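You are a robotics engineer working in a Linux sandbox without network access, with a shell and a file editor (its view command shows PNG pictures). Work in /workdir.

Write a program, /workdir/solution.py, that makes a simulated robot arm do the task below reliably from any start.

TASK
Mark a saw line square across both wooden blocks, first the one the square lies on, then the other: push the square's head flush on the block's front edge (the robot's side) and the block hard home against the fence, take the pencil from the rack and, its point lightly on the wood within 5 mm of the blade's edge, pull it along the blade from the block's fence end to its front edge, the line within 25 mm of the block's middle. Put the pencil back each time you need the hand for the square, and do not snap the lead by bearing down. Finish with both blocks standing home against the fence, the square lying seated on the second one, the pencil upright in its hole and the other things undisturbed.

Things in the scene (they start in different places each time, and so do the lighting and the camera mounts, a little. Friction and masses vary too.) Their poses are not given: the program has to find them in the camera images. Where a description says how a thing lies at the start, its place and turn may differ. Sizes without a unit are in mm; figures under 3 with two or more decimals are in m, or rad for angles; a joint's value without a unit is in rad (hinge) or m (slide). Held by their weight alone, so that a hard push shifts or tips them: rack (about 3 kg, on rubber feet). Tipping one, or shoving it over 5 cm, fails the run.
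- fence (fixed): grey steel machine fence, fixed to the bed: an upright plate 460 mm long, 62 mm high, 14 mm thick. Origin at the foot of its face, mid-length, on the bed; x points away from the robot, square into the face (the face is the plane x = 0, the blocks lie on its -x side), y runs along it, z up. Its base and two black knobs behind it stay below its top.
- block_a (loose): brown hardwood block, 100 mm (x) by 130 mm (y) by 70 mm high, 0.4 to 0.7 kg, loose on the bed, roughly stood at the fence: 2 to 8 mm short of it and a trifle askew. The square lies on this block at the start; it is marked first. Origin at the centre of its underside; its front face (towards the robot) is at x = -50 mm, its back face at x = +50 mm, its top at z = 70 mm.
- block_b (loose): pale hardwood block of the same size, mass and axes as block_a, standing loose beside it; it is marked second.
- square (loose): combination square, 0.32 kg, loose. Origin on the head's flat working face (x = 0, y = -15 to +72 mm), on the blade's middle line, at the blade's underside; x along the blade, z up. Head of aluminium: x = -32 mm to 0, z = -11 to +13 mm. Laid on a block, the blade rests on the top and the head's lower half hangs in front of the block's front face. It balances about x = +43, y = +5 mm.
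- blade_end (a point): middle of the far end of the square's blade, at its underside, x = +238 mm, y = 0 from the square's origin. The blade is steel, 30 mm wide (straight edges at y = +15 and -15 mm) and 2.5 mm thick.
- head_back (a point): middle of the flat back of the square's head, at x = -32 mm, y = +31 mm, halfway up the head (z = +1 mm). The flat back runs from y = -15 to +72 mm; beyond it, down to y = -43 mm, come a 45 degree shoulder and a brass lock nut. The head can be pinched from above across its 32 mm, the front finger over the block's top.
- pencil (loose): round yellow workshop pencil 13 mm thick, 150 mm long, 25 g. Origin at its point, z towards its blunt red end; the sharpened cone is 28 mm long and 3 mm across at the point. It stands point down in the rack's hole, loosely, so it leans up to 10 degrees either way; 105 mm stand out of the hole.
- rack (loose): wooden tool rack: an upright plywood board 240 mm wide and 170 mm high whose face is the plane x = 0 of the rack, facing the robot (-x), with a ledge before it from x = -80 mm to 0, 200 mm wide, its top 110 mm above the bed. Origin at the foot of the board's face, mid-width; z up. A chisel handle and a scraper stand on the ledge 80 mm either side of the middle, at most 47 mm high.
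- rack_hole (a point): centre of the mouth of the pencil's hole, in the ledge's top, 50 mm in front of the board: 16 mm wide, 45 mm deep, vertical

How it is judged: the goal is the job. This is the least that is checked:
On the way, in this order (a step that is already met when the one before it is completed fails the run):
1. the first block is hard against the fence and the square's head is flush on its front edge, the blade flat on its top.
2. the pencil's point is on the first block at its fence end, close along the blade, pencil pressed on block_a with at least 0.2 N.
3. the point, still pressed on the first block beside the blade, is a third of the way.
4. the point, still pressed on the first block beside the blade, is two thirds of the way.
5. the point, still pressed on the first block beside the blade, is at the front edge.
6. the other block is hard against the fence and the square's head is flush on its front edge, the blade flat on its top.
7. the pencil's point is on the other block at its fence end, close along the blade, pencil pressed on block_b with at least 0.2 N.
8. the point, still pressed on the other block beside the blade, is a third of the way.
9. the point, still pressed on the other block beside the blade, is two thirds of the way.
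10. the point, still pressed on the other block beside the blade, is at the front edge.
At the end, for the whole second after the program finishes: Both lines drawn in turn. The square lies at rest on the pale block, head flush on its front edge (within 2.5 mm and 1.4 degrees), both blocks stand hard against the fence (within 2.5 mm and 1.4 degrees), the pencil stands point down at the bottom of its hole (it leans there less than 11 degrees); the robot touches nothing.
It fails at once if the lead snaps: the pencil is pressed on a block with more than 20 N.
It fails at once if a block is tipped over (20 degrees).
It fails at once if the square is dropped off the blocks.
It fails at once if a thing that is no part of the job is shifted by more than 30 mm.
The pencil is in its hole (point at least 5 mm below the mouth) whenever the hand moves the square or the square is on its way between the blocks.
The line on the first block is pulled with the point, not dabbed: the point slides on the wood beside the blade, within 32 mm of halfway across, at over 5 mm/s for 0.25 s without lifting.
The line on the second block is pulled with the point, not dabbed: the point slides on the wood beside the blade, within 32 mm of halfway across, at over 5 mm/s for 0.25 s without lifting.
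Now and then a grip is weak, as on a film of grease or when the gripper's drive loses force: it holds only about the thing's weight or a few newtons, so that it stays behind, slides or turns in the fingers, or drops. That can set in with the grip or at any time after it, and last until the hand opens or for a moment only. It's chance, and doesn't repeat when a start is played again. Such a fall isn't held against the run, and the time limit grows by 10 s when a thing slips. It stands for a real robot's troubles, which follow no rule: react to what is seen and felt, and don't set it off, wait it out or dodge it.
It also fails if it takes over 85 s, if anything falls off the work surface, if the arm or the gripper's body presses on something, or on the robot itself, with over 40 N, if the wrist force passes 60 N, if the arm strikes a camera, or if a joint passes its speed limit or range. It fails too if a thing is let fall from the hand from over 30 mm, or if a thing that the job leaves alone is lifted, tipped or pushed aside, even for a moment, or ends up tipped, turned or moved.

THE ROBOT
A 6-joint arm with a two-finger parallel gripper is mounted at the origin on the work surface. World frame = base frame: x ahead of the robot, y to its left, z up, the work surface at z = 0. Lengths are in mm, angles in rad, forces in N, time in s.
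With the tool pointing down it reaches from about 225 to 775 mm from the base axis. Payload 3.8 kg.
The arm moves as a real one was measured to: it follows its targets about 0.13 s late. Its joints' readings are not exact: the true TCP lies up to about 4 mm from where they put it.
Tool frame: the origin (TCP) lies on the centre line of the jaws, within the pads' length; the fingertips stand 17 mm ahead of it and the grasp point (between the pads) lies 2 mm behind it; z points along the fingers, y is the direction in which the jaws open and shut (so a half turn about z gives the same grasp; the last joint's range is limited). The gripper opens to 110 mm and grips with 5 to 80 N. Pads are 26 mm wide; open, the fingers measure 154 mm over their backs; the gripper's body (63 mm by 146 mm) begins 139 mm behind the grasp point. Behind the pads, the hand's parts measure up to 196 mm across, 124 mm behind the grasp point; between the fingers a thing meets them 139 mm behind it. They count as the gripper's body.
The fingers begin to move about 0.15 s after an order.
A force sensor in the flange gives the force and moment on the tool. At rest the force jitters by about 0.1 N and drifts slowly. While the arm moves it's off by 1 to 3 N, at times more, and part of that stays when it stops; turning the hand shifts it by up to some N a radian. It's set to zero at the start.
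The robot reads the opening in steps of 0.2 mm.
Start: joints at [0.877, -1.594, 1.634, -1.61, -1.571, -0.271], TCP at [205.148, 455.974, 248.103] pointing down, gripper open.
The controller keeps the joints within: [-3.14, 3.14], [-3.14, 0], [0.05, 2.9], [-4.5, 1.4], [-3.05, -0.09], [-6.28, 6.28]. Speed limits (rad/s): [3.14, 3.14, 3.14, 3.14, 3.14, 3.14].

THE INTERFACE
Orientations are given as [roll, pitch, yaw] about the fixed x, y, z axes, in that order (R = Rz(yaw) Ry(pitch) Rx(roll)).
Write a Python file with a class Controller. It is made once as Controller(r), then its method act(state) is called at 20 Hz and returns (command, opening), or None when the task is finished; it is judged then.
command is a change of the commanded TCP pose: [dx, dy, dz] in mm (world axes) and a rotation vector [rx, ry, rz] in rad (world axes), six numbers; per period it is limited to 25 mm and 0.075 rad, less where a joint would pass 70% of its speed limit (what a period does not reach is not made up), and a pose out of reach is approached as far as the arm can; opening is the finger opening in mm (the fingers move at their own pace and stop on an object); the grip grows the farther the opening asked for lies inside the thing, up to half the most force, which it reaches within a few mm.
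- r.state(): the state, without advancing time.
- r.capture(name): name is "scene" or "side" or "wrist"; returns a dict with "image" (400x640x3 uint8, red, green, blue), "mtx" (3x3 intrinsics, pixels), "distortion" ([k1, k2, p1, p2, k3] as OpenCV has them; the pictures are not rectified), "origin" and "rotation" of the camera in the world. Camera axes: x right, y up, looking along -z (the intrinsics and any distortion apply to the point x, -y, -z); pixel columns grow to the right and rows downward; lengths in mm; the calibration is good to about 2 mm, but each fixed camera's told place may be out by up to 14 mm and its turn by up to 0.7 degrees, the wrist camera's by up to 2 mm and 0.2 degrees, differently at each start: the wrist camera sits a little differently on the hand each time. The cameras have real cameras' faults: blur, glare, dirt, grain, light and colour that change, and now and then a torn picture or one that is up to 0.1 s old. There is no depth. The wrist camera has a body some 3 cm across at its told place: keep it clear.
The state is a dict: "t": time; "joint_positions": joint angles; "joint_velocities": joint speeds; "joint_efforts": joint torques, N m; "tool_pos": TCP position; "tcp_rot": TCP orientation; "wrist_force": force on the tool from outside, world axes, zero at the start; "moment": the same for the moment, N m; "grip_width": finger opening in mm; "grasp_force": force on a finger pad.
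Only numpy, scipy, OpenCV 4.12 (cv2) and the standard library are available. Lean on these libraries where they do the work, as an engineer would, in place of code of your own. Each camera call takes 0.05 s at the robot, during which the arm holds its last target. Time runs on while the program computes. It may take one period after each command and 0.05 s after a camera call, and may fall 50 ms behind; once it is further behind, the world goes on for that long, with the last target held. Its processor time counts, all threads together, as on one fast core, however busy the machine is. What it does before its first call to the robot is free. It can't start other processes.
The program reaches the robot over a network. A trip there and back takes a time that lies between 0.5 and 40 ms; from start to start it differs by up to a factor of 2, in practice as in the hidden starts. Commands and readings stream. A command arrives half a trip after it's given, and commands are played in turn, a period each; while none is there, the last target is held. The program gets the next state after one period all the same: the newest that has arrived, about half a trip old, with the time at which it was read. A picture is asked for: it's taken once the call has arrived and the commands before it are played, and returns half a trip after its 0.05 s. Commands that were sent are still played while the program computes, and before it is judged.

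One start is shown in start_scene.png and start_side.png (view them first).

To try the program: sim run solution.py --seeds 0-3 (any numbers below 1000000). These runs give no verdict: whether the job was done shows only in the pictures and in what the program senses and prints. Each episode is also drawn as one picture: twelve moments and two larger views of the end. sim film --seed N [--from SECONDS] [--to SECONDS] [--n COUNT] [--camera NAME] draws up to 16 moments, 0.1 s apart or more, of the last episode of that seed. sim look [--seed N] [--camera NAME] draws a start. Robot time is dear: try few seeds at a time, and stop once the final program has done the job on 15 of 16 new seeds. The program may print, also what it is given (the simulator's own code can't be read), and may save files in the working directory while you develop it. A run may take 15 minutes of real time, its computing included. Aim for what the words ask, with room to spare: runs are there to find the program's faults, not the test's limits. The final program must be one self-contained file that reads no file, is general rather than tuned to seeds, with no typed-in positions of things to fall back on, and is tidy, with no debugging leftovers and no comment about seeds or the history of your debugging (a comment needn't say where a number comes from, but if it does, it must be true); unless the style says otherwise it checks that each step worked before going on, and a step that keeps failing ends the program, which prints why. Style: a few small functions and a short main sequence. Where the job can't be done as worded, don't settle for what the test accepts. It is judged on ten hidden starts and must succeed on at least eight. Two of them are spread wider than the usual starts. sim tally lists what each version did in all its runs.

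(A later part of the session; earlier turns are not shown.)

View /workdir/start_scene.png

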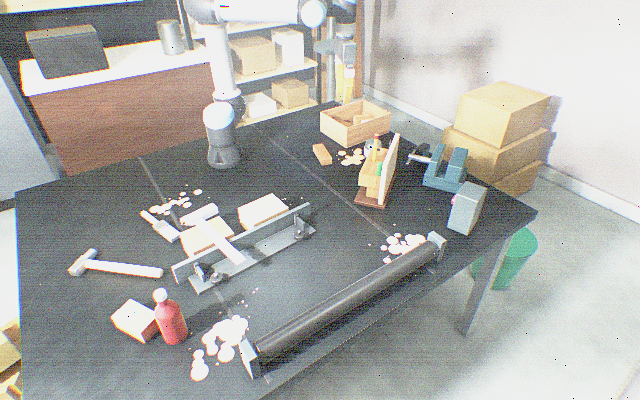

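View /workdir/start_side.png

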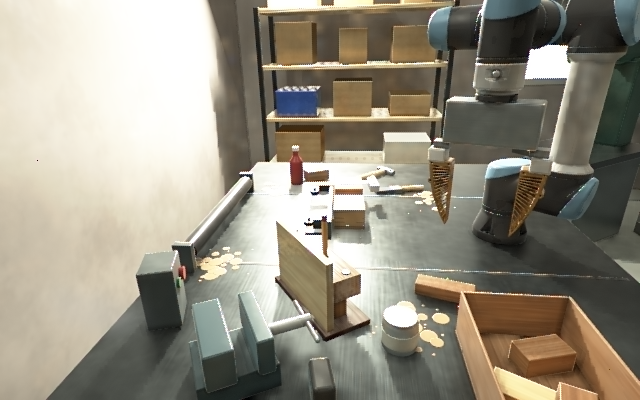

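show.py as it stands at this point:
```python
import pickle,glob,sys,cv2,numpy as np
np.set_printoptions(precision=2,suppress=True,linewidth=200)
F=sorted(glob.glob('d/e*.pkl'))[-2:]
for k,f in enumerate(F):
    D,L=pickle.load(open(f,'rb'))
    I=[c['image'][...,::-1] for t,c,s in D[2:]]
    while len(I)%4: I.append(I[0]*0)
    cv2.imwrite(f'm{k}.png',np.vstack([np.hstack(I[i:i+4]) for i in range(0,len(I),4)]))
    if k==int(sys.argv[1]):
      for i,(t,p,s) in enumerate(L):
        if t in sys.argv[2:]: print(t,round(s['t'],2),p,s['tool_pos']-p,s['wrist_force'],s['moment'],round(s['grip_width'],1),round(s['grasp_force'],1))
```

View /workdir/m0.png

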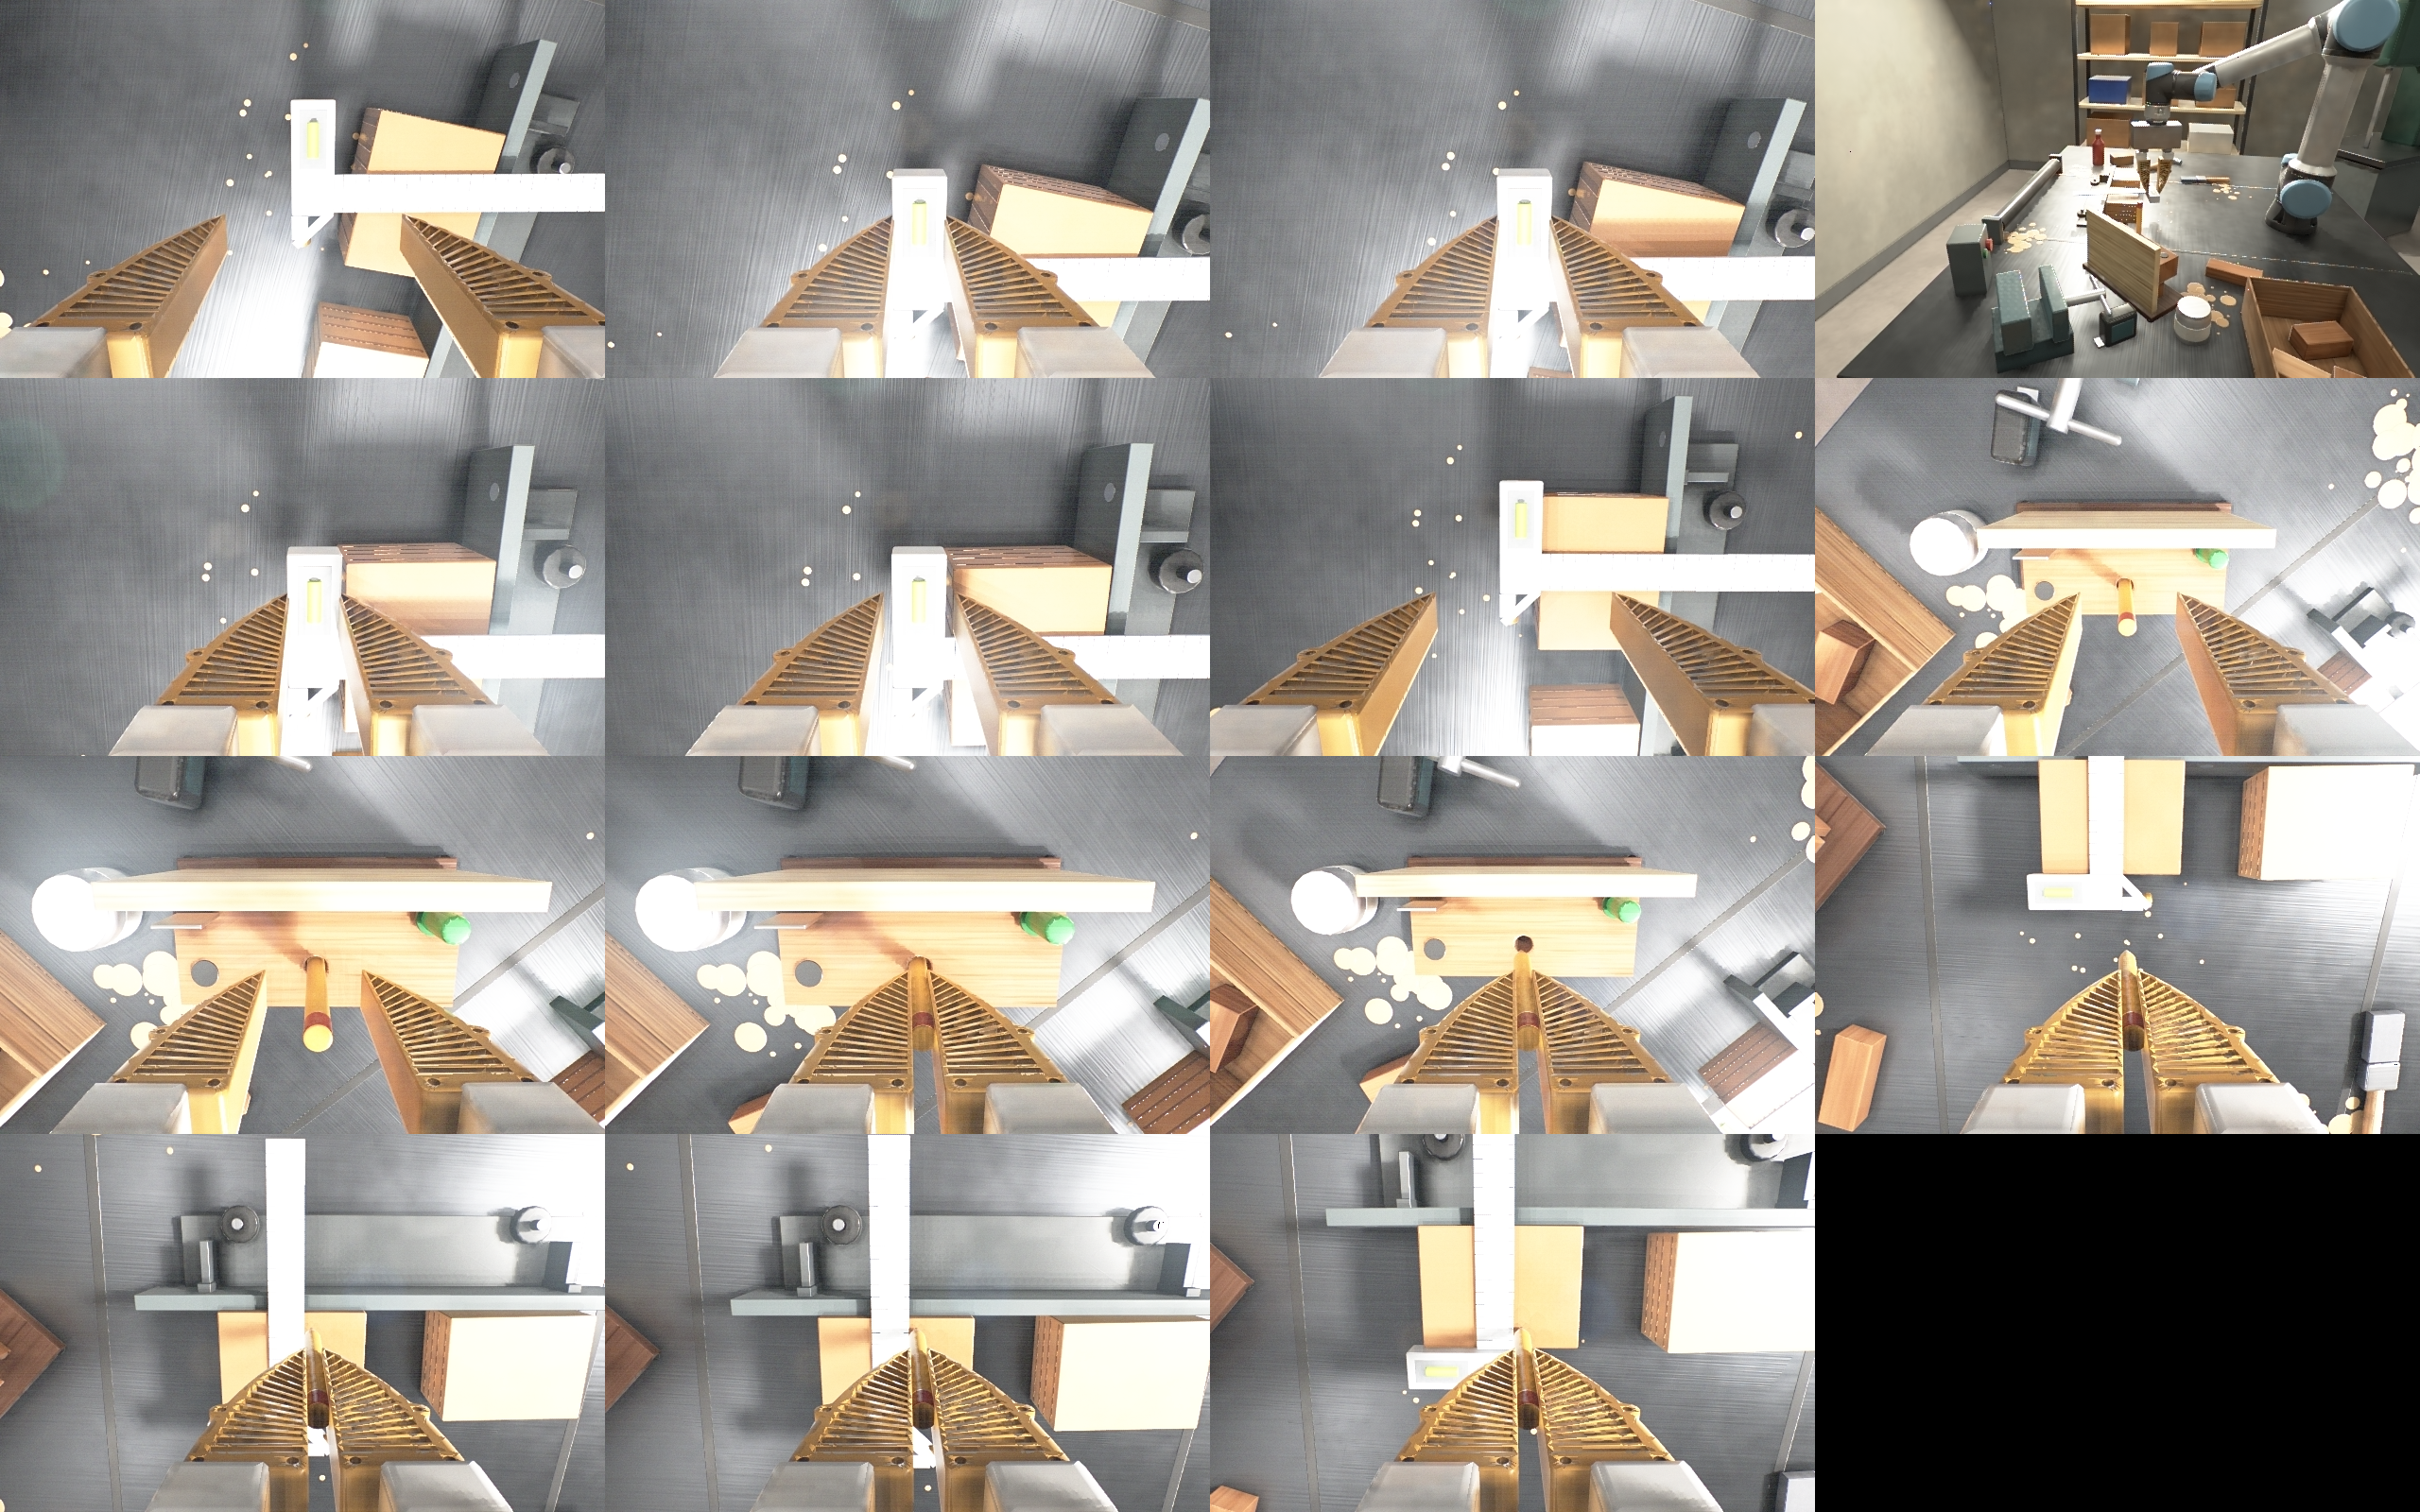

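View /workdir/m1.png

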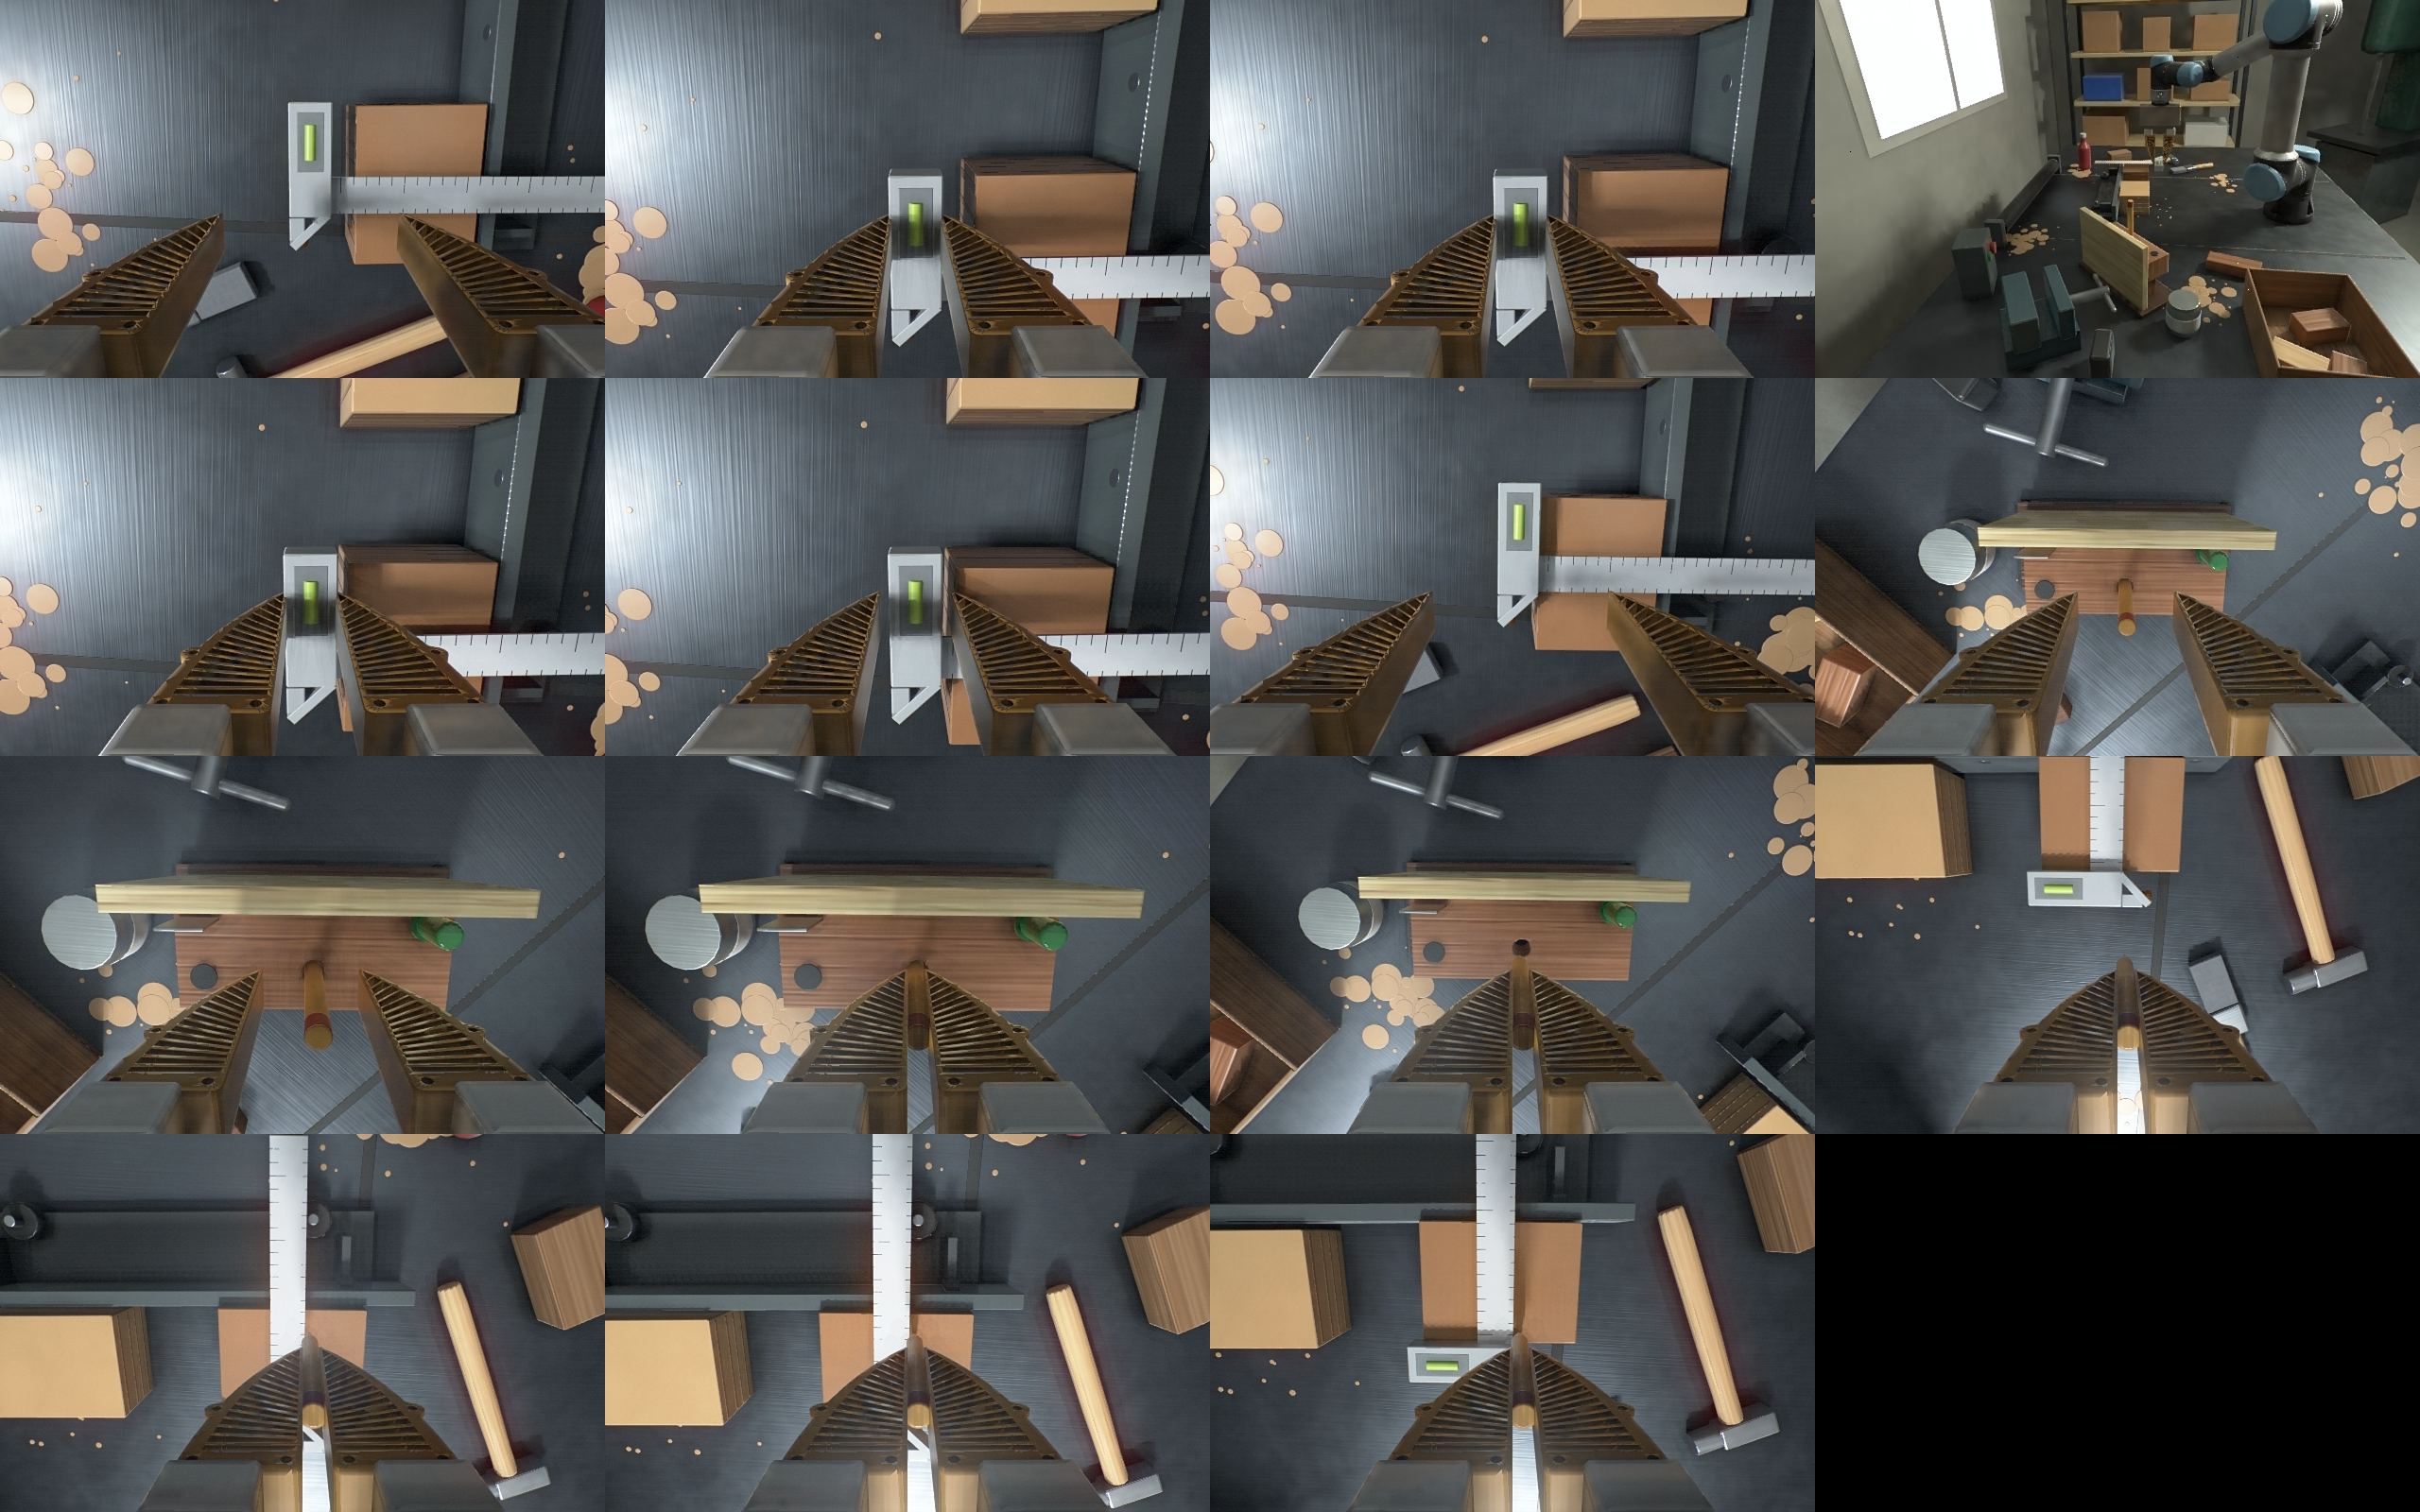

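```bash
cd /workdir; python3 show.py 1 touch2 draw | awk 'NR%2==0' | cut -c1-150; python3 -c "
import cv2,numpy as np,pickle,glob
F=sorted(glob.glob('d/e*.pkl'))[-2:]
D=[pickle.load(open(f,'rb'))[0] for f in F]
z=lambda a:cv2.resize(a[170:330,290:375,::-1],None,fx=4.5,fy=4.5,interpolation=cv2.INTER_CUBIC)
cv2.imwrite('m.png',np.vstack([np.hstack([z(d[i][1]['image']) for i in (12,13,14,15,16)]) for d in D]))
"
```

View /workdir/m.png

```text
touch2 23.27 [ 555.28 -253.78  179.2 ] [-0.04  0.01  0.68] [-4.92 -0.17  0.09] [-0.01  0.03  0.01] 10.3 40.0
touch2 23.38 [ 555.28 -253.78  178.4 ] [-0.02  0.01  0.97] [-4.91 -0.47  0.11] [0.   0.03 0.02] 10.3 40.0
touch2 23.48 [ 555.28 -253.78  177.6 ] [-0.01  0.01  1.03] [-4.7  -0.09 -0.02] [0.01 0.04 0.02] 10.3 40.0
touch2 23.57 [ 555.28 -253.78  176.8 ] [-0.01  0.01  1.03] [-4.65  0.08  0.09] [0.01 0.03 0.01] 10.3 40.0
touch2 23.68 [ 555.28 -253.78  176.  ] [-0.02  0.01  1.04] [-4.75 -0.25  0.03] [0.   0.03 0.03] 10.3 40.0
touch2 23.77 [ 555.28 -253.78  175.2 ] [-0.01  0.01  1.04] [-4.57 -0.2   0.08] [0.   0.03 0.02] 10.3 40.0
touch2 23.88 [ 555.28 -253.78  174.4 ] [-0.01  0.01  1.04] [-4.54 -0.23  0.11] [-0.01  0.04  0.02] 10.3 40.0
touch2 23.98 [ 555.28 -253.78  173.6 ] [-0.01  0.01  1.04] [-4.32 -0.07 -0.11] [-0.    0.03  0.01] 10.3 40.0
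touch2 24.07 [ 555.28 -253.78  172.8 ] [-0.01  0.01  1.04] [-4.86 -0.42 -0.26] [0.01 0.03 0.02] 10.3 40.0
touch2 24.18 [ 555.28 -253.78  172.  ] [-0.01  0.01  1.04] [-4.91 -0.19  0.72] [0.   0.05 0.02] 10.3 40.0
touch2 24.27 [ 555.28 -253.78  171.2 ] [-0.01  0.01  1.04] [-4.74 -0.18  0.57] [0.01 0.04 0.02] 10.3 40.0
touch2 24.38 [ 555.28 -253.78  170.4 ] [-0.01  0.    1.05] [-4.74  0.01  0.15] [0.   0.03 0.03] 10.3 40.0
touch2 24.48 [ 555.28 -253.78  169.6 ] [-0.01  0.02  1.04] [-4.75 -0.32 -0.21] [0.01 0.03 0.02] 10.3 40.0
touch2 24.57 [ 555.28 -253.78  168.8 ] [-0.02  0.    1.04] [-4.61 -0.3  -0.06] [0.01 0.03 0.01] 10.3 40.0
touch2 24.68 [ 555.28 -253.78  168.  ] [-0.01  0.01  1.04] [-4.5   0.01 -0.06] [-0.    0.02  0.02] 10.3 40.0
touch2 24.77 [ 555.28 -253.78  167.2 ] [-0.01  0.01  1.04] [-4.33 -0.14  0.14] [0.01 0.04 0.02] 10.3 40.0
touch2 24.88 [ 555.28 -253.78  166.4 ] [ 0.05 -0.04  1.18] [-5.03 -0.08  3.65] [0.14 0.21 0.03] 10.3 40.0
touch2 24.98 [ 555.28 -253.78  166.4 ] [ 0.13 -0.09  0.79] [-5.58  0.59  6.8 ] [0.38 0.48 0.02] 10.3 40.0
touch2 25.07 [ 555.28 -253.78  166.4 ] [ 0.17 -0.1   0.67] [-5.46  0.71  7.68] [0.4  0.54 0.02] 10.3 40.0
touch2 25.18 [ 555.28 -253.78  166.4 ] [ 0.17 -0.1   0.65] [-5.38  0.8   7.74] [0.4  0.53 0.02] 10.3 40.0
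touch2 25.27 [ 555.28 -253.78  166.4 ] [ 0.17 -0.1   0.66] [-5.6   0.64  7.87] [0.41 0.54 0.03] 10.3 40.0
draw 25.45 [ 552.29 -253.95  166.4 ] [ 2.91 -0.01  0.66] [-4.18  0.46  7.31] [0.31 0.1  0.02] 10.3 40.0
draw 25.55 [ 549.29 -254.11  166.4 ] [4.43 0.11 0.75] [0.34 0.05 4.51] [ 0.23 -1.86  0.02] 10.3 40.0
draw 25.65 [ 546.3  -254.28  166.4 ] [4.89 0.16 0.78] [0.9  0.2  4.31] [ 0.16 -2.2   0.03] 10.3 40.0
draw 25.75 [ 543.3  -254.45  166.4 ] [4.96 0.16 0.81] [1.26 0.16 4.33] [ 0.15 -2.16  0.02] 10.3 40.0
draw 25.85 [ 540.31 -254.62  166.4 ] [4.96 0.14 0.81] [1.31 0.39 4.39] [ 0.14 -2.14  0.02] 10.3 40.0
draw 25.95 [ 537.31 -254.79  166.4 ] [4.96 0.14 0.8 ] [1.45 0.36 4.9 ] [ 0.13 -2.17  0.01] 10.3 40.0
draw 26.05 [ 534.32 -254.96  166.4 ] [4.97 0.13 0.81] [ 1.54 -0.27  4.58] [ 0.14 -2.2   0.03] 10.3 40.0
draw 26.15 [ 531.32 -255.13  166.4 ] [4.98 0.14 0.81] [0.61 0.18 4.38] [ 0.15 -2.21  0.02] 10.3 40.0
draw 26.25 [ 528.33 -255.3   166.4 ] [4.98 0.13 0.81] [1.6 0.  4.3] [ 0.15 -2.22  0.02] 10.3 40.0
draw 26.35 [ 525.33 -255.46  166.4 ] [4.99 0.13 0.82] [ 1.34 -0.06  4.53] [ 0.15 -2.21  0.01] 10.3 40.0
draw 26.45 [ 522.34 -255.63  166.4 ] [4.99 0.12 0.81] [ 0.74 -0.07  4.58] [ 0.15 -2.23  0.02] 10.3 40.0
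draw 26.55 [ 519.34 -255.8   166.4 ] [5.   0.13 0.82] [ 1.   -0.34  4.58] [ 0.14 -2.25  0.03] 10.3 40.0
draw 26.65 [ 516.34 -255.97  166.4 ] [5.   0.12 0.81] [ 1.1  -0.17  5.41] [ 0.16 -2.26  0.03] 10.3 40.0
draw 26.75 [ 513.35 -256.14  166.4 ] [5.01 0.13 0.81] [ 0.75 -0.25  4.69] [ 0.15 -2.28  0.02] 10.3 40.0
draw 26.85 [ 510.35 -256.31  166.4 ] [5.   0.11 0.82] [0.98 0.07 4.97] [ 0.14 -2.29  0.02] 10.3 40.0
draw 26.95 [ 507.36 -256.48  166.4 ] [5.02 0.11 0.82] [1.13 0.36 4.59] [ 0.15 -2.31  0.02] 10.3 40.0
draw 27.05 [ 504.36 -256.65  166.4 ] [5.03 0.11 0.82] [1.15 0.35 5.28] [ 0.16 -2.32  0.02] 10.3 40.0
draw 27.15 [ 501.37 -256.81  166.4 ] [5.03 0.11 0.82] [ 1.27 -0.53  4.61] [ 0.14 -2.34  0.03] 10.3 40.0
draw 27.25 [ 498.37 -256.98  166.4 ] [5.03 0.11 0.82] [1.22 0.23 4.9 ] [ 0.16 -2.34  0.03] 10.3 40.0
draw 27.35 [ 495.38 -257.15  166.4 ] [5.04 0.1  0.83] [1.24 0.22 5.3 ] [ 0.15 -2.38  0.02] 10.3 40.0
draw 27.45 [ 492.38 -257.32  166.4 ] [5.07 0.09 0.86] [1.63 0.17 4.52] [ 0.15 -2.42  0.03] 10.3 40.0
draw 27.55 [ 489.39 -257.49  166.4 ] [5.09 0.09 0.86] [ 1.71 -0.1   5.25] [ 0.15 -2.47  0.02] 10.3 40.0
draw 27.65 [ 486.39 -257.66  166.4 ] [5.11 0.08 0.87] [1.76 0.07 5.04] [ 0.17 -2.53  0.03] 10.3 40.0
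draw 27.75 [ 483.4  -257.83  166.4 ] [5.11 0.08 0.87] [1.53 0.55 5.41] [ 0.16 -2.55  0.02] 10.3 40.0
draw 27.85 [ 480.4  -257.99  166.4 ] [5.12 0.09 0.87] [1.82 0.54 5.18] [ 0.17 -2.57  0.02] 10.3 40.0
draw 27.95 [ 480.4  -257.99  166.4 ] [ 2.37 -0.07  0.86] [0.87 0.23 5.15] [ 0.16 -2.32  0.02] 10.3 40.0
draw 28.05 [ 480.4  -257.99  166.4 ] [ 1.17 -0.15  0.85] [-0.02  0.16  6.2 ] [ 0.19 -1.6   0.03] 10.3 40.0
draw 28.15 [ 480.4  -257.99  166.4 ] [ 0.82 -0.17  0.79] [-0.67  0.36  6.56] [ 0.19 -1.3   0.03] 10.3 40.0
```

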